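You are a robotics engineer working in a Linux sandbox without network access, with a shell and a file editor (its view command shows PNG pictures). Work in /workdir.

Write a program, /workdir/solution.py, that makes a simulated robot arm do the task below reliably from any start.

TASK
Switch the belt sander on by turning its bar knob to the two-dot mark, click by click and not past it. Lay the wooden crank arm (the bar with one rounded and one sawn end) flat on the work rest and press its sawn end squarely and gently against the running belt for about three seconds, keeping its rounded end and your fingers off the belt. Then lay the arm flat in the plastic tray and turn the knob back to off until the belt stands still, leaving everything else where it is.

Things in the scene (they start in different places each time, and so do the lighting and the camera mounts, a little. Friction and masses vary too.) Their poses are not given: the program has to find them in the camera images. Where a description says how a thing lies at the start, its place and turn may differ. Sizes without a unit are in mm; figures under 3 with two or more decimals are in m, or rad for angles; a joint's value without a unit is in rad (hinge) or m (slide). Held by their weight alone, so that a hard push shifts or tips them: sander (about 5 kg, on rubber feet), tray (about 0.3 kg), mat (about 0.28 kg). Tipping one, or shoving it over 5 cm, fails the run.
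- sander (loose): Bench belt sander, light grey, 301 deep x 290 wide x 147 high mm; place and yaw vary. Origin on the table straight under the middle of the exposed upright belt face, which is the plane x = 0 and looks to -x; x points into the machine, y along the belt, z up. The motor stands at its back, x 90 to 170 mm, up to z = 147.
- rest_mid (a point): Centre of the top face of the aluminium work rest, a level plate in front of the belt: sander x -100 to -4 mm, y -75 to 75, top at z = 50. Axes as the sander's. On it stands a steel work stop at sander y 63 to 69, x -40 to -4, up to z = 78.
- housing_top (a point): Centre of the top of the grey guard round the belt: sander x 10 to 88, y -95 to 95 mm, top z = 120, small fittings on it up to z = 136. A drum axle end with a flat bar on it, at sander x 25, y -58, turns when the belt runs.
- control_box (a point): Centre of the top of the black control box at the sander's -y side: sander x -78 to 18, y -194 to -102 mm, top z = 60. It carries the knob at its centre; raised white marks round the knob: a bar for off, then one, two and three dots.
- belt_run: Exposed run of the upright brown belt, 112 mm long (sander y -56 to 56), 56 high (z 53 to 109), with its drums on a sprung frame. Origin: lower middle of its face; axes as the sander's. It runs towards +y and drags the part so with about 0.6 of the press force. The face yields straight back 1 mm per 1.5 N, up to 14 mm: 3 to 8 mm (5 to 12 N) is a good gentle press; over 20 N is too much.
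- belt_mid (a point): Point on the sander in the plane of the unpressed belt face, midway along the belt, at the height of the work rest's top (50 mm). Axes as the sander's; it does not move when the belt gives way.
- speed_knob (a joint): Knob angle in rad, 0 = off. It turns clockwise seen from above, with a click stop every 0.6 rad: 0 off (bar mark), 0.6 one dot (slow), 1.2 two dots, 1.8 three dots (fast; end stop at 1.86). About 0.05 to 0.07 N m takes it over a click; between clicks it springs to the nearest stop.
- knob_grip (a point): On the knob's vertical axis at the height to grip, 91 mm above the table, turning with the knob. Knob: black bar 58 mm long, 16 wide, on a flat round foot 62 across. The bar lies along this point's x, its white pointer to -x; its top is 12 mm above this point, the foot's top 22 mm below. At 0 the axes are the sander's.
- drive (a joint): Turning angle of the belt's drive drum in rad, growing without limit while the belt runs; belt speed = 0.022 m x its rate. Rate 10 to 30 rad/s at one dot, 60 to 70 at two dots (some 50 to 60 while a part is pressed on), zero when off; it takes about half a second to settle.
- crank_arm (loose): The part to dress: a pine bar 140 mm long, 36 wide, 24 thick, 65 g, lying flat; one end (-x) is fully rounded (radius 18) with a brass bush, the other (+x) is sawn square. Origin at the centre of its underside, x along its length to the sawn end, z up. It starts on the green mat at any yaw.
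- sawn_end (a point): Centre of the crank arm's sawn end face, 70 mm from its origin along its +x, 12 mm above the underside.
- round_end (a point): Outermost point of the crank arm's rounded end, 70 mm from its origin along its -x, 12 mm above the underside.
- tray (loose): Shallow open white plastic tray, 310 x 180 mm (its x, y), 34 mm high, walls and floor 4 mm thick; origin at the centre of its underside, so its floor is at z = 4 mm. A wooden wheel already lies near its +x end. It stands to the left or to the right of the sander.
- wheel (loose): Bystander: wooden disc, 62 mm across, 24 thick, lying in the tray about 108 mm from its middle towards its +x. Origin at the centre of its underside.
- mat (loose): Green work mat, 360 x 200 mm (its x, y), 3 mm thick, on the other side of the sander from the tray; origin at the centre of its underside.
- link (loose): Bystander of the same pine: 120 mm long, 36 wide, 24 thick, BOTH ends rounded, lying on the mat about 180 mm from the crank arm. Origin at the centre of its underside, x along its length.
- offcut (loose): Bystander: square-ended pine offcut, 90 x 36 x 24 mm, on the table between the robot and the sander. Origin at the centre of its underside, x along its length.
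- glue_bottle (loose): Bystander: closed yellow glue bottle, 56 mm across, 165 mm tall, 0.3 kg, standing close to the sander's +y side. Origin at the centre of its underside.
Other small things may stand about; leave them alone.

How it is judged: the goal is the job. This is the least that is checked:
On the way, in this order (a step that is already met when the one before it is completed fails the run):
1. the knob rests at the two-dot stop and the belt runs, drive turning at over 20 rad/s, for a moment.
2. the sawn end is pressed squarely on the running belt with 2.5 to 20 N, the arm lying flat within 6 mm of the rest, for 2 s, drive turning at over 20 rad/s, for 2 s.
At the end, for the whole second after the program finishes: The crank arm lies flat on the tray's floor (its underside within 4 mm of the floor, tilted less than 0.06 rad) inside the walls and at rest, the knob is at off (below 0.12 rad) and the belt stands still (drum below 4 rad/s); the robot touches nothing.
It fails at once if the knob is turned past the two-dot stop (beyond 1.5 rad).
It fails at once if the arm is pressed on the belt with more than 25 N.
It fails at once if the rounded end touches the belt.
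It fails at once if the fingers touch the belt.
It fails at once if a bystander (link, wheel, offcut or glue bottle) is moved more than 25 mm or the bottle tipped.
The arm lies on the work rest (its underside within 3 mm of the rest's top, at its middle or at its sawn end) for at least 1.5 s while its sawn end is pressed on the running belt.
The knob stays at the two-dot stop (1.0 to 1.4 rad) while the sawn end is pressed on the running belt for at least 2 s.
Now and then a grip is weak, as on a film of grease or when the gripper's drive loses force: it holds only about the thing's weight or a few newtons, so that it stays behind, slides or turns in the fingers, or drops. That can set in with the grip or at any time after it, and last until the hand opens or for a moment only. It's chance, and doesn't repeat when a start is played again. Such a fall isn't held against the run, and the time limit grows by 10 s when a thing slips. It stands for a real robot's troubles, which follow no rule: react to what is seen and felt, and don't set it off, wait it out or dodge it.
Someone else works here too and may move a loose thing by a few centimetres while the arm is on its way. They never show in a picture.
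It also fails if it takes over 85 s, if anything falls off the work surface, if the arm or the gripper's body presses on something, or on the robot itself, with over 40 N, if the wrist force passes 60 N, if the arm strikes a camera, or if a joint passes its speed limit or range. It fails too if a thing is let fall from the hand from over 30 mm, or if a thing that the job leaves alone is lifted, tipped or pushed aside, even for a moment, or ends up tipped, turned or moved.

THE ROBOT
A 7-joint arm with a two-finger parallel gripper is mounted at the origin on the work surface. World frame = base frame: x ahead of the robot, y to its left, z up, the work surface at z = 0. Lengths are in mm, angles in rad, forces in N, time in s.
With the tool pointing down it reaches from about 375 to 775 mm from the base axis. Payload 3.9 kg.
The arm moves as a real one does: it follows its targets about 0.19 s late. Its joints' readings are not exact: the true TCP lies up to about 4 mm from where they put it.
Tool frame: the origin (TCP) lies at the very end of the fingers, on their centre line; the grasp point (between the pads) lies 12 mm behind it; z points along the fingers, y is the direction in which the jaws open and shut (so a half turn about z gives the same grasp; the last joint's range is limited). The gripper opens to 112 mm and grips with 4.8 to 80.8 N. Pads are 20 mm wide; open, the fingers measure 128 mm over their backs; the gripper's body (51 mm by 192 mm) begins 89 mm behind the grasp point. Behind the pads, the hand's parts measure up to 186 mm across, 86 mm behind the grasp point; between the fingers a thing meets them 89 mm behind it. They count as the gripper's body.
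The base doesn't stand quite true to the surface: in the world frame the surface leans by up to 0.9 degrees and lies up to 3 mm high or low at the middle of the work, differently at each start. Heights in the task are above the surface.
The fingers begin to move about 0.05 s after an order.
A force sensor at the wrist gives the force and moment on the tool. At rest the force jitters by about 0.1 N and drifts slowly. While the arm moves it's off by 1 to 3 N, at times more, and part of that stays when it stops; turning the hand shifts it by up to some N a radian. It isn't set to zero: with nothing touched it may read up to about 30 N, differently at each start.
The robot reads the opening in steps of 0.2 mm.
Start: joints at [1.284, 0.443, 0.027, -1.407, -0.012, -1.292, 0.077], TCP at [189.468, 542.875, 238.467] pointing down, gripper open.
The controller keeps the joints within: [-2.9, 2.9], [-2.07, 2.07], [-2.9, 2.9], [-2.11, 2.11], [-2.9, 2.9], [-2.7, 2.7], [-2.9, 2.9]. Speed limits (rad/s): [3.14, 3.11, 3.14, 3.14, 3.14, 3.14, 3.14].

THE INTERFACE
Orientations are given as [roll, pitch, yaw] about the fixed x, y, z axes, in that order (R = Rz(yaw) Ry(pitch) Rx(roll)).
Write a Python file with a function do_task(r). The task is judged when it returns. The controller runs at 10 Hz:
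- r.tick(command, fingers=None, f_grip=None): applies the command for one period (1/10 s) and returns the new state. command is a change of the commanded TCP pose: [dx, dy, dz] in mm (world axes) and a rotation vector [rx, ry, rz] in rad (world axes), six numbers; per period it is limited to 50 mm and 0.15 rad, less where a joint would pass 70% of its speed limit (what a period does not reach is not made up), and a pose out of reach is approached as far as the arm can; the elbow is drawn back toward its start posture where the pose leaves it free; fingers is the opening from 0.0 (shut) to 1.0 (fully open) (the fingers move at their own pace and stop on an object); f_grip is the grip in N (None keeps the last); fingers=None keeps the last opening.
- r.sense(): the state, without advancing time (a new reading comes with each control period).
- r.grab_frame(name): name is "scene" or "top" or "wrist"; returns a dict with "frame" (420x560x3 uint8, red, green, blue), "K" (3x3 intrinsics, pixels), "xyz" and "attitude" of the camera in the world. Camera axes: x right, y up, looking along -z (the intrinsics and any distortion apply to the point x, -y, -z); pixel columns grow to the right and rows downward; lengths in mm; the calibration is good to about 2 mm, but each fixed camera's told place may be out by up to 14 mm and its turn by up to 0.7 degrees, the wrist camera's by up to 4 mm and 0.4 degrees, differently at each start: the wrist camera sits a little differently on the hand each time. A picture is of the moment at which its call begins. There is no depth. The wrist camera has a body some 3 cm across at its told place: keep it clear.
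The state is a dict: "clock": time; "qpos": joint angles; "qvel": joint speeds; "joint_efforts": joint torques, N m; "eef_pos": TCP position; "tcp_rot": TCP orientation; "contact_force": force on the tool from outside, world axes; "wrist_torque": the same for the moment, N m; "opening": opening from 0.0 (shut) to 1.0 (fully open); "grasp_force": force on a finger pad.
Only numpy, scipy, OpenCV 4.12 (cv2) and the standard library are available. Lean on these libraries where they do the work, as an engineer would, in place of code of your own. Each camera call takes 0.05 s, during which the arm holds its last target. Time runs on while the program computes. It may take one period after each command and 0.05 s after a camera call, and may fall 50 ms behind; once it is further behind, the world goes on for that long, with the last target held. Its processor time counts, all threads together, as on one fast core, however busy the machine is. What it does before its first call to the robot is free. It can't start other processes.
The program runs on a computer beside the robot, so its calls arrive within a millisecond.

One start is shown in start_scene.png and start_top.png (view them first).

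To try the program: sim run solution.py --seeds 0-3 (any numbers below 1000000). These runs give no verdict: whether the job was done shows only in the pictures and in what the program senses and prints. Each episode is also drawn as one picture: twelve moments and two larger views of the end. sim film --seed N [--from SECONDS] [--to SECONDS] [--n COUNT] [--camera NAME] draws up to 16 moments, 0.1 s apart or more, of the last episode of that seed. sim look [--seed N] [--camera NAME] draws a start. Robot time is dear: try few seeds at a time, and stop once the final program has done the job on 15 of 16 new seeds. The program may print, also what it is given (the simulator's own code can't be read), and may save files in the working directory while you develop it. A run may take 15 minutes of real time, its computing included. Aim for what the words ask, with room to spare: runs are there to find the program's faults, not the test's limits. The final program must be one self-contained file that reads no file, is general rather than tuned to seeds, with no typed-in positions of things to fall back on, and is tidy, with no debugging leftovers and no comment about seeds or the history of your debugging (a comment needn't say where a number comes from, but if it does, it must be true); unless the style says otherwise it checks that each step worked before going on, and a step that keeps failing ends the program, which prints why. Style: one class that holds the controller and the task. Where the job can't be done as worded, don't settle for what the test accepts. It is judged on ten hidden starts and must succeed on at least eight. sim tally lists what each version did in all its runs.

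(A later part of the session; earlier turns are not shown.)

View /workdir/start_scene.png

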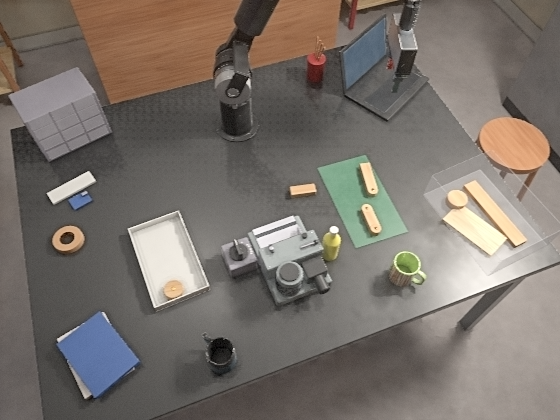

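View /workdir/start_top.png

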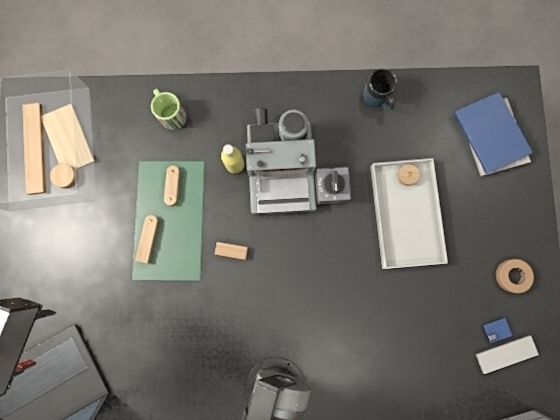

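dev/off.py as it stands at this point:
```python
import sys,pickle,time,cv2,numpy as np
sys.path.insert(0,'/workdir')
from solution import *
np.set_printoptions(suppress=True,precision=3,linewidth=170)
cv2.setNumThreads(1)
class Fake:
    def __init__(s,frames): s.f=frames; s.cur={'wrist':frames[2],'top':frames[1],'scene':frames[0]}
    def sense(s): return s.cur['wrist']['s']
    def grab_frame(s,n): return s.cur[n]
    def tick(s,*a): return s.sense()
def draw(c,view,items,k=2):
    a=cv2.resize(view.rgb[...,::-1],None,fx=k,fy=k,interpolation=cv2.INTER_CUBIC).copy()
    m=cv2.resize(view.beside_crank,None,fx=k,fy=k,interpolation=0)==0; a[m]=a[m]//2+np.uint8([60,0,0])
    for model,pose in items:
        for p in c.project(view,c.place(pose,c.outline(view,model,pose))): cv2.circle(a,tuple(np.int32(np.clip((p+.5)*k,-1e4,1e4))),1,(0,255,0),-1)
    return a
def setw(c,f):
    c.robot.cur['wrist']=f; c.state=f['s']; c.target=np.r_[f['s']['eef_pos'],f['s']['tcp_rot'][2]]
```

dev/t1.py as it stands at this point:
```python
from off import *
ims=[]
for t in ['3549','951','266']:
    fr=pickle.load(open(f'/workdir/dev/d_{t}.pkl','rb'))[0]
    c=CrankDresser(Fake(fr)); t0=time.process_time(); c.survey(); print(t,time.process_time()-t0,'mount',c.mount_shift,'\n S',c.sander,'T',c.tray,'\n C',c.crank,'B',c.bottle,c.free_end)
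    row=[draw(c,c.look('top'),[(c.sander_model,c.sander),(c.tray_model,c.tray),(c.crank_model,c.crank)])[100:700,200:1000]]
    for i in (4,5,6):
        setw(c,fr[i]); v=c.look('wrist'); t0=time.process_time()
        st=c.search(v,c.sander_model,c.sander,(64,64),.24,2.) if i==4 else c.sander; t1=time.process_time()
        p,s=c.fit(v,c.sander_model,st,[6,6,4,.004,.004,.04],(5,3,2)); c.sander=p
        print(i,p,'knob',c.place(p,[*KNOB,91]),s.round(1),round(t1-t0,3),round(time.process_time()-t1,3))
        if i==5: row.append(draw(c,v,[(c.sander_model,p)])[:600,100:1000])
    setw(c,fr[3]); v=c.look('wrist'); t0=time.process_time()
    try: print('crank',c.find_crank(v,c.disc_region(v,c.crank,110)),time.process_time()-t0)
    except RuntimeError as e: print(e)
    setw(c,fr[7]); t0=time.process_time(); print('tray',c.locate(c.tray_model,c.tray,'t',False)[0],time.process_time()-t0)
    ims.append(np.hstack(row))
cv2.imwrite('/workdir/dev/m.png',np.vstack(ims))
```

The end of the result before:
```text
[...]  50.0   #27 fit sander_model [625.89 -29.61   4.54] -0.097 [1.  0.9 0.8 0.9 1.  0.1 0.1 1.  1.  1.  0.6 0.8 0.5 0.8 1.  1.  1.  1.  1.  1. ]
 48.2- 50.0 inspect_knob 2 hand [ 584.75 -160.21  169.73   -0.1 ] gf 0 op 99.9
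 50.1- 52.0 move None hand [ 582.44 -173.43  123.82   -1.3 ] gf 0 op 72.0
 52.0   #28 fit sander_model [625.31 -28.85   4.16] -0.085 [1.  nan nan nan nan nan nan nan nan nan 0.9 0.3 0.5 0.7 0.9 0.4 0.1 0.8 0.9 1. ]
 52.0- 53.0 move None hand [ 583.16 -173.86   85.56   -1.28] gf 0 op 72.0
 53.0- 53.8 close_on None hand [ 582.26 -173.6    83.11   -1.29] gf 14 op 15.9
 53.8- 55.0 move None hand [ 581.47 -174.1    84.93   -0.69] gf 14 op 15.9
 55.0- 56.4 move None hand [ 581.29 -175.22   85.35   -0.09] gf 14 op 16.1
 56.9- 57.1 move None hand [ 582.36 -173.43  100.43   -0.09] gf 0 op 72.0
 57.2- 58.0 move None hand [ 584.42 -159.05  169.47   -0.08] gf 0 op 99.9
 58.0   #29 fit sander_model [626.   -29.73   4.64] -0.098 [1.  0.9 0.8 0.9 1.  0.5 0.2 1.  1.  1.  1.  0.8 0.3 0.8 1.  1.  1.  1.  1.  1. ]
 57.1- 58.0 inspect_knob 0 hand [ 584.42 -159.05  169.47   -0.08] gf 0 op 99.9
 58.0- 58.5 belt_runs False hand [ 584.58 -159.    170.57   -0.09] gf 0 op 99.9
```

View /workdir/pics/film_6_0.png

```bash
cd /workdir/dev; cat > lg.py <<'E'
import pickle,sys,numpy as np
np.set_printoptions(suppress=True,precision=2,linewidth=200,floatmode='fixed')
fr,log=pickle.load(open(f'/workdir/dev/r_{sys.argv[1]}.pkl','rb'))
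r=list(map(float,sys.argv[2:]))
for a,b in zip(r[::2],r[1::2]):
  z=None
  for t,c,f,s in log:
    if a<=s['clock']<=b:
        if z is None: z=s['contact_force'];zt=s['wrist_torque']; print()
        print('%.2f'%s['clock'],t+c[[0,1,2,5]],s['eef_pos'],'%.3f'%s['tcp_rot'][2],'F',s['contact_force']-z,'T',s['wrist_torque']-zt,'op %.1f gf %.1f'%(s['opening']*112,s['grasp_force']))
E
python3 lg.py 3549 5.9 9.8 21.6 26.5 35.2 40.3 45.3 47.2
cat > sh.py <<'E'
from off import *
fr,log=pickle.load(open(f'/workdir/dev/r_{sys.argv[1]}.pkl','rb'))
c=CrankDresser(Fake(fr+fr)); ims=[]
for i in map(int,sys.argv[2:]):
    f=fr[i]; setw(c,f); c.robot.cur[f['name']]=f; c.grip=f['grip']; c.mount_shift=f['mount']; v=c.look(f['name'])
    a=draw(c,v,[(getattr(c,n),p) for n,p in f.get('fits',[])])[:640 if f['name']=='wrist' else 840,160:960]
    a=cv2.resize(a,(800,640)); cv2.putText(a,str(i),(5,30),0,1,(0,0,255),2); ims.append(a)
while len(ims)%2: ims.append(ims[0]*0)
cv2.imwrite('/workdir/dev/m.png',np.vstack([np.hstack(ims[i:i+2]) for i in range(0,len(ims),2)]))
E
python3 sh.py 3549 4 9 11 13 17 28
```

View /workdir/dev/m.png

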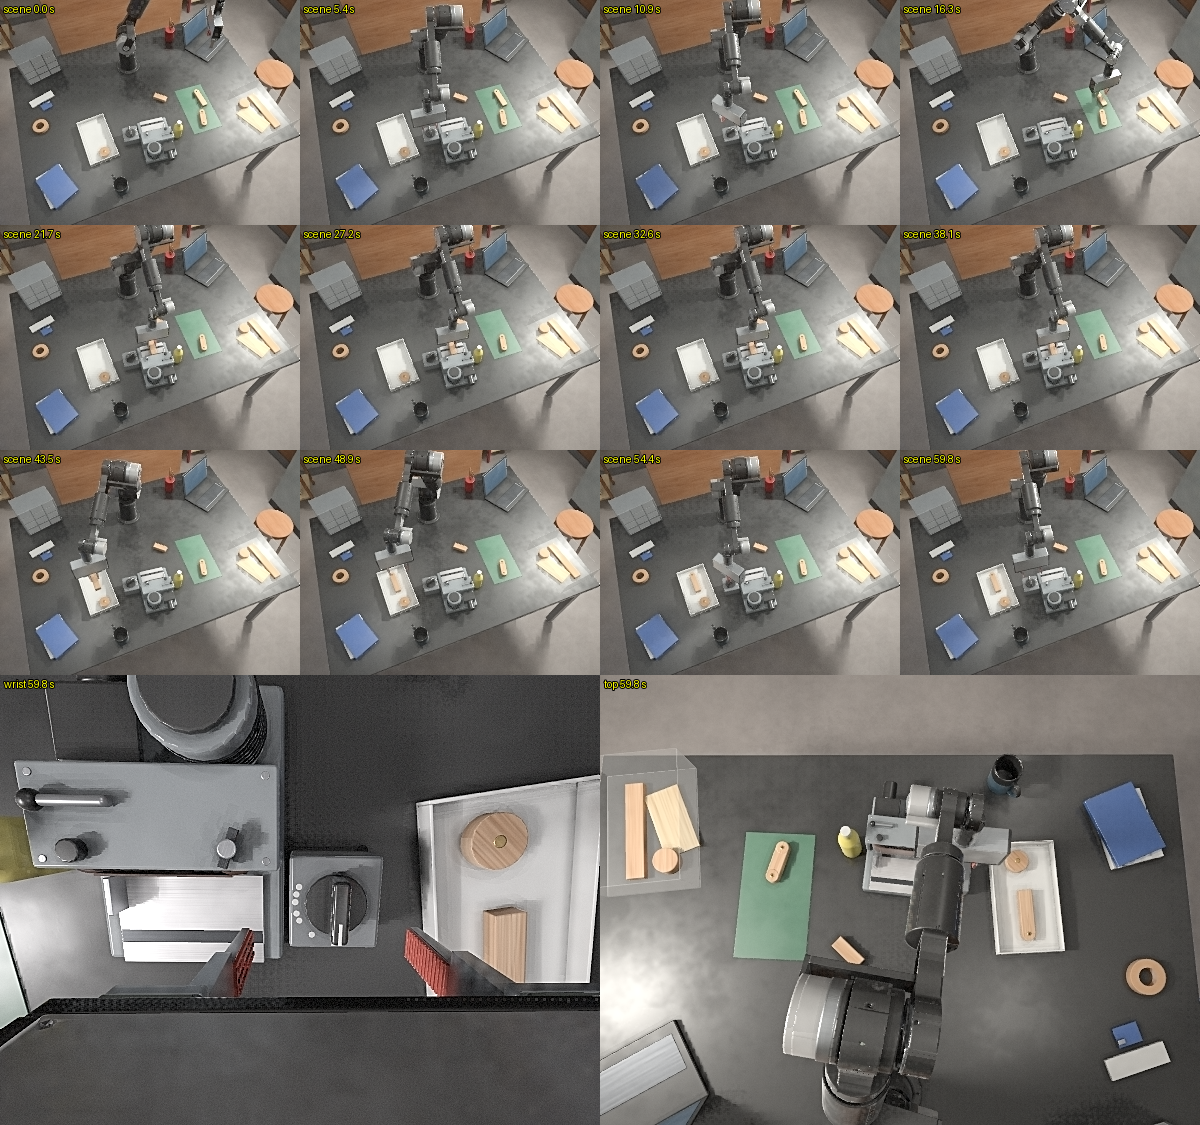

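```text

5.90 [ 582.20 -174.21   85.85   -0.10] [ 582.37 -173.91   87.04] -0.096 F [0.00 0.00 0.00] T [0.00 0.00 0.00] op 72.0 gf 0.0
6.00 [ 582.20 -174.21   85.85   -0.10] [ 582.38 -173.90   86.52] -0.096 F [0.32 0.34 0.07] T [-0.01  0.00  0.00] op 72.0 gf 0.0
6.10 [ 582.20 -174.21   85.85   -0.10] [ 582.26 -173.87   86.04] -0.096 F [ 0.02  0.57 -0.16] T [ 0.00 -0.00  0.01] op 69.4 gf 0.0
6.20 [ 582.20 -174.21   85.85   -0.10] [ 582.12 -173.83   85.61] -0.096 F [ 0.05  0.29 -0.13] T [-0.01 -0.00  0.01] op 58.5 gf 0.0
6.30 [ 582.20 -174.21   85.85   -0.10] [ 582.00 -173.83   85.23] -0.096 F [-0.15  0.10 -0.29] T [-0.00 -0.00  0.00] op 46.2 gf 0.0
6.40 [ 582.20 -174.21   85.85   -0.10] [ 581.88 -173.80   84.84] -0.096 F [ 0.01  0.16 -0.34] T [-0.00 -0.00  0.01] op 33.6 gf 0.0
6.50 [ 582.20 -174.21   85.85   -0.10] [ 581.76 -173.77   84.47] -0.096 F [-0.10  0.30 -0.14] T [-0.00 -0.01 -0.00] op 21.3 gf 0.0
6.60 [ 582.20 -174.21   85.85   -0.10] [ 581.61 -174.96   84.40] -0.097 F [-1.07 -1.74  5.02] T [-0.18  0.20 -0.08] op 15.9 gf 14.0
6.70 [ 582.20 -174.21   85.85   -0.10] [ 581.64 -174.91   84.53] -0.097 F [ 0.34 -3.68 -1.94] T [-0.74 -0.08 -0.06] op 15.9 gf 14.0
6.80 [ 582.20 -174.21   85.85   -0.12] [ 581.61 -174.87   84.57] -0.099 F [ 0.49 -5.30 -6.75] T [-1.11 -0.18 -0.03] op 15.9 gf 14.0
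6.90 [ 582.20 -174.21   85.85   -0.18] [ 581.59 -174.85   84.56] -0.112 F [ 0.78 -5.29 -6.72] T [-1.10 -0.27  0.05] op 15.9 gf 14.0
7.00 [ 582.20 -174.21   85.85   -0.27] [ 581.60 -174.87   84.59] -0.145 F [ 2.59 -2.24 -8.24] T [-0.38 -0.62  0.12] op 15.9 gf 14.0
7.10 [ 582.20 -174.21   85.85   -0.35] [ 581.36 -174.75   84.91] -0.206 F [  5.39  -2.72 -14.14] T [-0.56 -1.19  0.10] op 15.9 gf 14.0
7.20 [ 582.20 -174.21   85.85   -0.44] [ 580.73 -174.49   85.88] -0.282 F [  2.37  -1.53 -15.18] T [-0.23 -0.59  0.09] op 15.9 gf 14.0
7.30 [ 582.20 -174.21   85.85   -0.52] [ 580.70 -174.29   86.22] -0.364 F [  1.57  -1.58 -15.58] T [-0.09 -0.35  0.06] op 15.9 gf 14.0
7.40 [ 582.20 -174.21   85.85   -0.61] [ 580.78 -174.17   86.23] -0.448 F [  0.77  -0.59 -13.19] T [ 0.10 -0.17  0.04] op 15.9 gf 14.0
7.50 [ 582.20 -174.21   85.85   -0.67] [ 580.89 -174.01   86.23] -0.532 F [  0.89  -0.28 -12.87] T [ 0.20 -0.19  0.02] op 15.9 gf 14.0
7.60 [ 582.20 -174.21   85.85   -0.70] [ 580.98 -173.86   86.24] -0.603 F [  1.02  -0.21 -13.27] T [ 0.26 -0.22  0.01] op 15.9 gf 14.0
7.70 [ 582.20 -174.21   85.85   -0.70] [ 581.03 -173.79   86.23] -0.652 F [  0.80  -0.12 -12.99] T [ 0.29 -0.21  0.01] op 15.9 gf 14.0
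7.80 [ 582.20 -174.21   85.85   -0.70] [ 581.07 -173.72   86.28] -0.678 F [  1.18  -0.29 -15.50] T [ 0.24 -0.25  0.00] op 15.9 gf 14.0
7.90 [ 582.20 -174.21   85.85   -0.70] [ 581.14 -173.72   86.32] -0.691 F [  0.04  -0.75 -14.92] T [ 0.14 -0.07 -0.01] op 15.9 gf 14.0
8.00 [ 582.20 -174.21   85.85   -0.70] [ 581.14 -173.72   86.29] -0.697 F [ -0.48  -1.32 -15.91] T [0.07 0.02 0.01] op 15.9 gf 14.0
8.10 [ 582.20 -174.21   85.85   -0.72] [ 581.18 -173.70   86.32] -0.700 F [ -0.81  -0.69 -14.64] T [0.18 0.14 0.02] op 15.9 gf 14.0
8.20 [ 582.20 -174.21   85.85   -0.78] [ 581.22 -173.60   86.32] -0.712 F [ -2.97  -3.07 -14.97] T [-0.31  0.51  0.08] op 15.9 gf 14.0
8.30 [ 582.20 -174.21   85.85   -0.87] [ 581.31 -173.58   86.35] -0.746 F [ -3.45  -2.51 -13.72] T [-0.09  0.68  0.15] op 15.9 gf 14.0
8.40 [ 582.20 -174.21   85.85   -0.95] [ 581.39 -173.57   86.30] -0.804 F [ -4.69  -0.69 -10.55] T [0.34 0.84 0.14] op 15.9 gf 14.0
8.50 [ 582.20 -174.21   85.85   -1.04] [ 581.49 -173.52   86.31] -0.880 F [ -3.89   0.91 -11.05] T [0.64 0.69 0.12] op 15.9 gf 14.0
8.60 [ 582.20 -174.21   85.85   -1.12] [ 581.63 -173.39   86.29] -0.962 F [ -3.66   0.10 -11.43] T [0.66 0.65 0.09] op 15.9 gf 14.0
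8.70 [ 582.20 -174.21   85.85   -1.21] [ 581.76 -173.29   86.30] -1.046 F [ -3.86   0.08 -10.64] T [0.70 0.61 0.07] op 15.9 gf 14.0
8.80 [ 582.20 -174.21   85.85   -1.27] [ 581.93 -173.23   86.30] -1.129 F [ -3.19   0.78 -10.98] T [0.75 0.56 0.05] op 15.9 gf 14.0
8.90 [ 582.20 -174.21   85.85   -1.30] [ 582.07 -173.21   86.33] -1.200 F [ -3.63   0.27 -10.93] T [0.77 0.51 0.04] op 15.9 gf 14.0
9.00 [ 582.20 -174.21   85.85   -1.30] [ 582.14 -173.17   86.30] -1.250 F [ -3.74   0.13 -10.09] T [0.76 0.50 0.02] op 15.9 gf 14.0
9.10 [ 582.20 -174.21   85.85   -1.30] [ 582.18 -173.21   86.32] -1.277 F [ -3.38   0.40 -10.61] T [0.74 0.36 0.03] op 15.9 gf 14.0
9.20 [ 582.20 -174.21   85.85   -1.30] [ 582.22 -173.16   86.34] -1.290 F [-3.45 -1.43 -9.80] T [0.38 0.46 0.03] op 15.9 gf 14.0
9.30 [ 582.20 -174.21   85.85   -1.30] [ 582.37 -173.19   86.12] -1.293 F [-9.46  0.38  6.55] T [ 0.74  1.82 -0.00] op 15.9 gf 14.0
9.40 [ 582.20 -174.21   85.85   -1.30] [ 582.98 -173.52   85.85] -1.294 F [-1.94 -2.30  1.03] T [0.03 0.12 0.05] op 18.5 gf 0.0
9.50 [ 582.20 -174.21   85.85   -1.30] [ 584.37 -173.46   85.75] -1.294 F [-1.46 -2.39 -0.15] T [0.01 0.09 0.06] op 29.4 gf 0.0
9.60 [ 582.20 -174.21   85.85   -1.30] [ 584.01 -173.54   86.00] -1.295 F [-1.34 -2.65  0.17] T [0.01 0.12 0.06] op 41.7 gf 0.0
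9.70 [ 582.20 -174.21   85.85   -1.30] [ 583.28 -173.77   86.30] -1.295 F [-1.67 -2.70 -0.15] T [-0.00  0.13  0.05] op 54.2 gf 0.0
9.80 [ 582.20 -174.21   85.85   -1.30] [ 582.90 -173.93   86.50] -1.296 F [-1.63 -2.58 -0.20] T [-0.00  0.12  0.05] op 66.5 gf 0.0

21.65 [545.80 -21.06  65.66  -0.10] [545.53 -20.76  66.71] -0.100 F [0.00 0.00 0.00] T [0.00 0.00 0.00] op 35.5 gf 55.0
21.85 [545.80 -21.06  65.66  -0.10] [546.07 -20.67  66.67] -0.100 F [ 0.19 -0.25  0.23] T [ 0.01 -0.00 -0.00] op 35.5 gf 55.0
21.95 [545.80 -21.06  65.66  -0.10] [546.18 -20.66  66.62] -0.100 F [-0.09 -0.28  0.15] T [ 0.00  0.01 -0.00] op 35.5 gf 55.0
22.05 [545.90 -21.49  65.16  -0.10] [546.26 -20.71  66.58] -0.100 F [-0.15 -0.21  0.31] T [ 0.01  0.01 -0.01] op 35.5 gf 55.0
22.15 [545.90 -21.49  64.66  -0.10] [546.52 -20.86  66.54] -0.101 F [-0.22 -0.15 -0.02] T [-0.01  0.01 -0.00] op 35.5 gf 55.0
22.25 [545.90 -21.49  64.16  -0.10] [546.76 -21.07  66.18] -0.101 F [-0.31 -0.38  0.23] T [-0.00  0.01  0.00] op 35.5 gf 55.0
22.35 [545.90 -21.49  63.66  -0.10] [546.96 -21.11  65.58] -0.101 F [-0.16  0.07  0.10] T [-0.00  0.01  0.01] op 35.5 gf 55.0
22.45 [545.90 -21.49  63.16  -0.10] [547.31 -21.13  65.20] -0.101 F [-0.04 -0.07  0.32] T [-0.00  0.02  0.00] op 35.5 gf 55.0
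22.55 [545.90 -21.49  62.66  -0.10] [547.69 -21.06  64.91] -0.101 F [-0.14 -0.34 -0.04] T [-0.01  0.02  0.00] op 35.5 gf 55.0
22.65 [545.90 -21.49  62.16  -0.10] [548.04 -21.11  64.63] -0.101 F [-0.23 -0.45  0.35] T [-0.01  0.01  0.00] op 35.5 gf 55.0
22.75 [545.90 -21.49  61.66  -0.10] [547.46 -21.13  63.88] -0.101 F [-0.05 -0.23  0.19] T [0.00 0.00 0.00] op 35.5 gf 55.0
22.85 [545.90 -21.49  61.16  -0.10] [547.08 -21.12  63.34] -0.101 F [-0.24  0.75  6.52] T [ 0.12  0.15 -0.01] op 35.5 gf 55.0
22.95 [545.90 -21.49  62.11  -0.10] [547.08 -21.11  63.28] -0.101 F [-1.16  1.11 11.26] T [ 0.19  0.35 -0.02] op 35.5 gf 55.0
23.10 [547.89 -21.69  62.19  -0.10] [547.05 -21.13  63.23] -0.101 F [-3.25  1.59 14.57] T [ 0.27  0.81 -0.02] op 35.5 gf 55.0
23.20 [549.88 -21.89  62.31  -0.10] [547.07 -21.14  63.20] -0.101 F [-5.64  2.38 18.81] T [ 0.45  1.31 -0.02] op 35.5 gf 55.0
23.30 [551.87 -22.09  62.47  -0.10] [547.09 -21.13  63.19] -0.101 F [-6.78  3.11 21.46] T [ 0.59  1.55 -0.02] op 35.5 gf 55.0
23.40 [553.86 -22.30  62.66  -0.10] [547.07 -21.13  63.18] -0.101 F [-11.35   3.98  25.23] T [ 0.78  2.47 -0.01] op 35.5 gf 55.0
23.50 [555.85 -22.50  62.88  -0.10] [548.61 -21.65  63.21] -0.101 F [-9.02  2.26 19.60] T [ 0.37  1.89 -0.00] op 35.5 gf 55.0
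23.60 [555.64 -22.48  63.05  -0.10] [550.84 -22.26  63.23] -0.101 F [-8.79  1.13 20.25] T [ 0.31  1.98 -0.00] op 35.5 gf 55.0
23.70 [555.48 -22.46  63.23  -0.10] [551.90 -22.48  63.22] -0.102 F [-8.98  0.70 18.95] T [0.24 1.83 0.00] op 35.5 gf 55.0
23.80 [555.29 -22.44  63.39  -0.10] [552.39 -22.60  63.25] -0.102 F [-7.44  0.48 16.19] T [ 0.18  1.60 -0.00] op 35.5 gf 55.0
23.90 [555.38 -22.45  63.53  -0.10] [552.46 -22.59  63.23] -0.102 F [-8.20  0.68 17.41] T [0.21 1.76 0.00] op 35.5 gf 55.0
24.00 [555.32 -22.44  63.61  -0.10] [552.46 -22.62  63.23] -0.102 F [-7.67  0.55 17.87] T [0.22 1.59 0.00] op 35.5 gf 55.0
24.10 [555.36 -22.45  63.61  -0.10] [552.44 -22.61  63.22] -0.102 F [-7.52  0.64 18.98] T [ 0.25  1.58 -0.01] op 35.5 gf 55.0
24.20 [555.43 -22.45  63.61  -0.10] [552.45 -22.64  63.21] -0.102 F [-7.50  0.79 20.26] T [ 0.28  1.60 -0.01] op 35.5 gf 55.0
24.30 [555.49 -22.46  63.61  -0.10] [552.45 -22.60  63.20] -0.102 F [-7.61  0.82 21.39] T [ 0.30  1.63 -0.02] op 35.5 gf 55.0
24.40 [555.54 -22.47  63.61  -0.10] [552.44 -22.59  63.22] -0.101 F [-8.09  0.64 19.46] T [ 0.27  1.71 -0.01] op 35.5 gf 55.0
24.50 [555.51 -22.46  63.61  -0.10] [552.45 -22.59  63.21] -0.102 F [-8.35  0.67 20.25] T [ 0.28  1.76 -0.01] op 35.5 gf 55.0
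24.60 [555.43 -22.45  63.61  -0.10] [552.44 -22.60  63.21] -0.102 F [-8.47  0.99 21.46] T [ 0.31  1.81 -0.02] op 35.5 gf 55.0
24.70 [555.33 -22.44  63.61  -0.10] [552.45 -22.60  63.19] -0.102 F [-8.89  1.05 22.27] T [ 0.33  1.85 -0.01] op 35.5 gf 55.0
24.80 [555.16 -22.43  63.61  -0.10] [552.43 -22.61  63.19] -0.102 F [-9.07  1.39 23.41] T [ 0.35  1.92 -0.01] op 35.5 gf 55.0
24.90 [554.95 -22.41  63.61  -0.10] [552.46 -22.57  63.21] -0.102 F [-9.44  1.11 24.29] T [ 0.36  2.00 -0.01] op 35.5 gf 55.0
25.00 [554.68 -22.38  63.61  -0.10] [552.44 -22.60  63.16] -0.102 F [-10.04   1.21  25.10] T [ 0.37  2.09 -0.00] op 35.5 gf 55.0
25.10 [556.67 -22.58  63.61  -0.10] [552.44 -22.61  63.17] -0.102 F [-10.17   1.11  25.77] T [ 0.40  2.12 -0.01] op 35.5 gf 55.0
25.20 [556.28 -22.54  63.61  -0.10] [552.45 -22.60  63.19] -0.102 F [-9.81  1.15 23.30] T [ 0.37  2.05 -0.02] op 35.5 gf 55.0
25.30 [555.95 -22.51  63.61  -0.10] [552.44 -22.63  63.20] -0.102 F [-9.79  1.01 20.74] T [ 0.33  2.05 -0.01] op 35.5 gf 55.0
25.40 [555.63 -22.47  63.61  -0.10] [552.44 -22.61  63.21] -0.102 F [-10.07   1.00  21.68] T [ 0.34  2.09 -0.01] op 35.5 gf 55.0
25.50 [555.26 -22.44  63.61  -0.10] [552.46 -22.61  63.21] -0.102 F [-10.55   1.29  22.30] T [ 0.35  2.20 -0.01] op 35.5 gf 55.0
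25.60 [554.80 -22.39  63.61  -0.10] [552.47 -22.63  63.22] -0.102 F [-10.94   0.94  22.80] T [ 0.35  2.28 -0.01] op 35.5 gf 55.0
25.70 [556.79 -22.59  63.61  -0.10] [552.44 -22.59  63.19] -0.102 F [-11.31   1.02  23.33] T [ 0.36  2.35 -0.00] op 35.5 gf 55.0
25.80 [556.21 -22.53  63.61  -0.10] [552.47 -22.59  63.20] -0.102 F [-10.95   1.33  24.23] T [0.42 2.24 0.01] op 35.5 gf 55.0
25.90 [555.68 -22.48  63.61  -0.10] [552.44 -22.61  63.19] -0.102 F [-10.71   1.63  25.47] T [ 0.44  2.21 -0.00] op 35.5 gf 55.0
26.00 [555.20 -22.43  63.61  -0.10] [552.44 -22.62  63.18] -0.102 F [-10.93   1.52  25.94] T [ 0.44  2.30 -0.01] op 35.5 gf 55.0
26.10 [554.67 -22.38  63.61  -0.10] [552.45 -22.57  63.18] -0.102 F [-11.23   1.37  26.23] T [0.43 2.33 0.00] op 35.5 gf 55.1
26.20 [556.66 -22.58  63.61  -0.10] [552.45 -22.59  63.17] -0.102 F [-11.50   1.21  26.11] T [0.42 2.36 0.00] op 35.5 gf 55.1
26.30 [556.05 -22.52  63.61  -0.10] [552.45 -22.59  63.16] -0.101 F [-12.06   1.05  26.62] T [ 0.36  2.53 -0.05] op 35.5 gf 55.1
26.40 [555.34 -22.45  63.61  -0.10] [552.44 -22.60  63.14] -0.102 F [-12.14   1.61  28.68] T [ 0.48  2.53 -0.01] op 35.5 gf 55.1
26.50 [554.61 -22.37  63.61  -0.10] [552.46 -22.59  63.18] -0.102 F [-12.39   1.57  29.17] T [ 0.47  2.57 -0.00] op 35.5 gf 55.1

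35.20 [549.58 -22.98  62.91  -0.10] [543.20 -20.98  68.50] -0.100 F [0.00 0.00 0.00] T [0.00 0.00 0.00] op 35.5 gf 55.0
35.40 [545.80 -22.00  65.82  -0.10] [547.65 -20.89  64.74] -0.100 F [ 0.73 -0.35 -0.43] T [ 0.01 -0.07 -0.00] op 35.5 gf 55.0
35.50 [545.80 -22.00  65.82  -0.10] [548.37 -20.91  63.67] -0.100 F [ 0.56 -0.48  0.07] T [ 0.00 -0.06 -0.01] op 35.5 gf 55.0
35.60 [545.93 -21.46  65.32  -0.10] [548.71 -20.90  63.40] -0.100 F [-0.53 -0.37  2.25] T [-0.01  0.22 -0.02] op 35.5 gf 55.0
35.70 [545.93 -21.46  64.82  -0.10] [548.83 -20.90  63.34] -0.100 F [-1.99 -0.07  5.89] T [ 0.03  0.59 -0.03] op 35.5 gf 55.0
35.80 [545.93 -21.46  65.77  -0.10] [548.96 -20.98  63.34] -0.100 F [-2.06  1.59  7.79] T [ 0.38  0.64 -0.04] op 35.5 gf 55.0
35.95 [547.92 -21.66  65.82  -0.10] [549.19 -21.23  63.40] -0.101 F [-0.75  0.42  2.76] T [ 0.10  0.25 -0.02] op 35.5 gf 55.0
36.05 [549.91 -21.86  65.83  -0.10] [550.39 -21.80  63.41] -0.102 F [-0.84  0.20  3.89] T [ 0.07  0.36 -0.02] op 35.5 gf 55.0
36.15 [551.90 -22.06  65.84  -0.10] [552.71 -22.55  63.41] -0.103 F [-1.60  0.26  4.37] T [ 0.07  0.45 -0.03] op 35.5 gf 55.0
36.25 [553.89 -22.26  65.86  -0.10] [555.10 -23.39  63.46] -0.104 F [-0.69  0.76  3.54] T [ 0.17  0.36 -0.03] op 35.5 gf 55.0
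36.35 [555.88 -22.46  65.88  -0.10] [556.57 -24.51  63.48] -0.104 F [-1.04 -0.04  2.68] T [ 0.17  0.29 -0.02] op 35.5 gf 55.0
36.45 [556.88 -22.57  65.88  -0.10] [557.91 -24.81  63.38] -0.104 F [-1.43 -0.54  3.34] T [-0.02  0.46 -0.01] op 35.5 gf 55.0
36.55 [557.87 -22.67  65.89  -0.10] [559.20 -24.45  63.34] -0.103 F [-1.52 -0.63  4.26] T [-0.08  0.59  0.01] op 35.5 gf 55.0
36.65 [558.86 -22.77  65.91  -0.10] [559.90 -24.06  63.32] -0.102 F [-3.48 -0.06  5.29] T [0.01 0.92 0.06] op 35.5 gf 55.0
36.75 [559.52 -22.83  65.94  -0.10] [560.63 -23.72  63.34] -0.102 F [-4.91  0.61  6.50] T [0.10 1.20 0.07] op 35.5 gf 55.0
36.85 [559.92 -22.87  65.98  -0.10] [561.06 -23.56  63.34] -0.102 F [-5.84  1.21  7.95] T [0.23 1.40 0.08] op 35.5 gf 55.0
36.95 [560.15 -22.90  66.04  -0.10] [561.41 -23.45  63.36] -0.102 F [-5.92  1.90  8.20] T [0.30 1.52 0.10] op 35.5 gf 55.0
37.05 [560.36 -22.92  66.10  -0.10] [561.67 -23.34  63.36] -0.101 F [-6.41  1.75  7.86] T [0.35 1.57 0.10] op 35.5 gf 55.0
37.15 [560.49 -22.93  66.15  -0.10] [561.88 -23.26  63.37] -0.101 F [-6.69  1.89  7.83] T [0.38 1.59 0.12] op 35.5 gf 55.0
37.25 [560.57 -22.94  66.21  -0.10] [561.97 -23.22  63.37] -0.101 F [-6.60  1.93  7.42] T [0.40 1.59 0.12] op 35.5 gf 55.0
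37.35 [560.67 -22.95  66.26  -0.10] [562.09 -23.14  63.35] -0.101 F [-6.74  2.04  7.09] T [0.41 1.59 0.13] op 35.5 gf 55.0
37.45 [560.73 -22.96  66.31  -0.10] [562.18 -23.11  63.34] -0.101 F [-6.51  2.07  6.58] T [0.43 1.57 0.14] op 35.5 gf 55.0
37.55 [560.84 -22.97  66.35  -0.10] [562.28 -23.06  63.40] -0.101 F [-6.27  1.96  6.33] T [0.45 1.56 0.14] op 35.5 gf 55.0
37.65 [560.99 -22.98  66.39  -0.10] [562.33 -23.04  63.36] -0.101 F [-6.43  2.03  6.32] T [0.46 1.54 0.14] op 35.5 gf 55.0
37.75 [561.11 -22.99  66.43  -0.10] [562.40 -22.99  63.36] -0.101 F [-6.32  1.99  5.97] T [0.49 1.54 0.15] op 35.5 gf 55.0
37.85 [561.25 -23.01  66.46  -0.10] [562.50 -22.95  63.38] -0.101 F [-6.58  2.20  5.99] T [0.52 1.55 0.15] op 35.5 gf 55.0
37.95 [561.34 -23.02  66.50  -0.10] [562.59 -22.91  63.39] -0.101 F [-6.45  2.51  5.94] T [0.54 1.57 0.16] op 35.5 gf 55.0
38.05 [561.45 -23.03  66.54  -0.10] [562.67 -22.84  63.40] -0.101 F [-6.74  2.42  5.52] T [0.57 1.57 0.16] op 35.5 gf 55.0
38.15 [561.51 -23.04  66.57  -0.10] [562.76 -22.81  63.40] -0.101 F [-6.68  2.54  5.36] T [0.58 1.56 0.16] op 35.5 gf 55.0
38.25 [561.58 -23.04  66.60  -0.10] [562.83 -22.77  63.42] -0.101 F [-6.66  2.56  5.08] T [0.59 1.56 0.17] op 35.5 gf 55.0
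38.35 [561.66 -23.05  66.63  -0.10] [562.86 -22.71  63.38] -0.101 F [-6.43  2.71  5.06] T [0.61 1.56 0.17] op 35.5 gf 55.0
38.45 [561.77 -23.06  66.65  -0.10] [562.92 -22.71  63.39] -0.101 F [-6.52  2.84  4.80] T [0.63 1.56 0.16] op 35.5 gf 55.0
38.55 [561.86 -23.07  66.68  -0.10] [562.99 -22.66  63.40] -0.101 F [-6.50  2.98  4.82] T [0.66 1.56 0.18] op 35.5 gf 55.0
38.65 [561.95 -23.08  66.70  -0.10] [563.05 -22.60  63.40] -0.101 F [-6.55  3.06  4.47] T [0.67 1.58 0.18] op 35.5 gf 55.0
38.75 [562.03 -23.09  66.73  -0.10] [563.12 -22.58  63.42] -0.101 F [-6.54  3.22  4.40] T [0.69 1.59 0.19] op 35.5 gf 55.0
38.85 [562.12 -23.10  66.75  -0.10] [563.17 -22.54  63.42] -0.101 F [-6.62  3.10  4.32] T [0.71 1.59 0.18] op 35.5 gf 55.0
38.95 [562.19 -23.10  66.77  -0.10] [563.21 -22.52  63.41] -0.101 F [-6.57  3.39  4.40] T [0.73 1.60 0.19] op 35.5 gf 55.0
39.05 [562.26 -23.11  66.79  -0.10] [563.27 -22.49  63.44] -0.101 F [-6.68  3.41  4.53] T [0.75 1.60 0.19] op 35.5 gf 55.0
39.15 [562.32 -23.12  66.81  -0.10] [563.33 -22.44  63.43] -0.101 F [-6.92  3.73  4.17] T [0.77 1.61 0.20] op 35.5 gf 55.0
39.25 [562.33 -23.12  66.83  -0.10] [563.35 -22.41  63.42] -0.101 F [-6.96  3.65  4.24] T [0.78 1.61 0.20] op 35.5 gf 55.0
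39.35 [562.33 -23.12  66.85  -0.10] [563.39 -22.43  63.42] -0.101 F [-6.89  3.61  4.02] T [0.78 1.60 0.20] op 35.5 gf 55.0
39.45 [562.34 -23.12  66.86  -0.10] [563.41 -22.40  63.43] -0.101 F [-6.91  3.60  3.91] T [0.79 1.60 0.19] op 35.5 gf 55.0
39.55 [562.36 -23.12  66.88  -0.10] [563.45 -22.37  63.43] -0.101 F [-6.71  3.65  3.63] T [0.80 1.59 0.21] op 35.5 gf 55.0
39.65 [559.70 -22.85  67.03  -0.10] [563.44 -22.37  63.44] -0.101 F [-6.84  3.69  3.67] T [0.79 1.57 0.21] op 35.5 gf 55.0
39.75 [554.40 -22.31  67.32  -0.10] [563.46 -22.35  63.44] -0.101 F [-6.63  3.75  3.66] T [0.79 1.57 0.20] op 35.5 gf 55.0
39.85 [549.09 -21.78  67.62  -0.10] [563.38 -22.36  63.29] -0.100 F [ 0.37  5.02 16.88] T [0.99 0.11 0.22] op 35.5 gf 55.0
39.95 [546.44 -21.51  67.77  -0.10] [561.46 -22.56  63.31] -0.101 F [ 3.99  1.98 11.73] T [ 0.33 -0.63  0.13] op 35.5 gf 55.0
40.05 [546.44 -21.51  67.77  -0.10] [558.17 -22.72  63.37] -0.101 F [4.38 0.43 8.94] T [-0.07 -0.84  0.02] op 35.5 gf 55.0
40.15 [546.44 -21.51  67.77  -0.10] [555.81 -23.11  63.35] -0.101 F [4.07 0.72 8.39] T [ 0.12 -0.79  0.00] op 35.5 gf 55.0
40.25 [546.44 -21.51  67.77  -0.10] [555.06 -23.42  63.34] -0.102 F [4.48 0.72 9.00] T [ 0.16 -0.83 -0.00] op 35.5 gf 55.0

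45.30 [ 470.23 -380.26   18.23    0.06] [ 470.99 -380.27   19.49] 0.059 F [0.00 0.00 0.00] T [0.00 0.00 0.00] op 35.5 gf 55.0
45.40 [ 470.23 -380.26   18.23    0.06] [ 470.86 -380.39   19.33] 0.059 F [ 0.08 -0.01  0.30] T [ 0.00 -0.00 -0.00] op 35.5 gf 55.0
45.50 [ 470.23 -380.26   18.23    0.06] [ 470.68 -380.44   19.15] 0.059 F [-0.04 -0.23  0.10] T [0.01 0.01 0.00] op 35.5 gf 55.0
45.60 [ 470.23 -380.26   17.73    0.06] [ 470.53 -380.51   19.02] 0.058 F [0.20 0.12 0.13] T [ 0.01 -0.00 -0.00] op 35.5 gf 55.0
45.70 [ 470.23 -380.26   17.23    0.06] [ 470.37 -380.59   18.75] 0.058 F [-0.02 -0.05  0.42] T [ 0.00 -0.01 -0.00] op 35.5 gf 55.0
45.80 [ 470.23 -380.26   16.73    0.06] [ 470.24 -380.65   18.28] 0.058 F [-0.01 -0.14  0.50] T [ 0.01 -0.01 -0.01] op 35.5 gf 55.0
45.90 [ 470.23 -380.26   16.23    0.06] [ 470.11 -380.69   17.79] 0.057 F [0.23 0.08 0.24] T [0.01 0.00 0.00] op 35.5 gf 55.0
46.00 [ 470.23 -380.26   15.73    0.06] [ 470.00 -380.78   17.32] 0.056 F [0.15 0.15 0.08] T [ 0.02 -0.01 -0.00] op 35.5 gf 55.0
46.10 [ 470.23 -380.26   15.23    0.06] [ 469.89 -380.85   16.79] 0.056 F [-0.13  0.07  0.40] T [ 0.00  0.00 -0.01] op 35.5 gf 55.0
46.20 [ 470.23 -380.26   14.73    0.06] [ 469.82 -380.90   16.33] 0.055 F [ 0.21 -0.11  0.28] T [ 0.02  0.00 -0.01] op 35.5 gf 55.0
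46.30 [ 470.23 -380.26   14.23    0.06] [ 469.73 -380.99   15.84] 0.055 F [ 0.19 -0.02  0.03] T [0.01 0.00 0.00] op 35.5 gf 55.0
46.40 [ 470.23 -380.26   13.73    0.06] [ 469.84 -380.82   15.33] 0.055 F [0.10 0.31 0.17] T [ 0.01  0.00 -0.01] op 35.5 gf 55.0
46.50 [ 470.23 -380.26   13.23    0.06] [ 470.29 -380.41   14.73] 0.056 F [-0.19  0.08 -0.22] T [ 0.00  0.00 -0.00] op 35.5 gf 55.0
46.60 [ 470.23 -380.26   12.73    0.06] [ 470.43 -380.33   14.25] 0.057 F [0.39 0.12 3.07] T [ 0.04  0.02 -0.01] op 35.5 gf 55.0
46.70 [ 470.23 -380.26   13.68    0.06] [ 470.43 -380.33   14.21] 0.057 F [-1.14  1.94  6.94] T [ 0.33  0.31 -0.06] op 35.5 gf 55.0
46.80 [ 470.23 -380.26   13.68    0.06] [ 470.71 -380.40   14.17] 0.057 F [-0.03  0.16  1.38] T [ 0.01 -0.00 -0.01] op 38.6 gf 0.0
46.90 [ 470.23 -380.26   13.68    0.06] [ 470.81 -380.39   14.11] 0.057 F [0.22 0.12 0.83] T [0.02 0.00 0.00] op 49.3 gf 0.0
47.00 [ 470.23 -380.26   13.68    0.06] [ 470.75 -380.58   14.14] 0.058 F [0.14 0.27 0.97] T [ 0.01  0.00 -0.01] op 59.7 gf 0.0
47.10 [ 470.23 -380.26   24.93    0.06] [ 470.81 -380.56   14.13] 0.058 F [0.26 0.22 1.09] T [0.02 0.00 0.00] op 61.8 gf 0.0
47.20 [ 470.23 -380.26   47.43    0.06] [ 469.05 -379.19   14.82] 0.058 F [ 0.61 -0.22 -1.10] T [-0.01 -0.03  0.01] op 62.0 gf 0.0
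```

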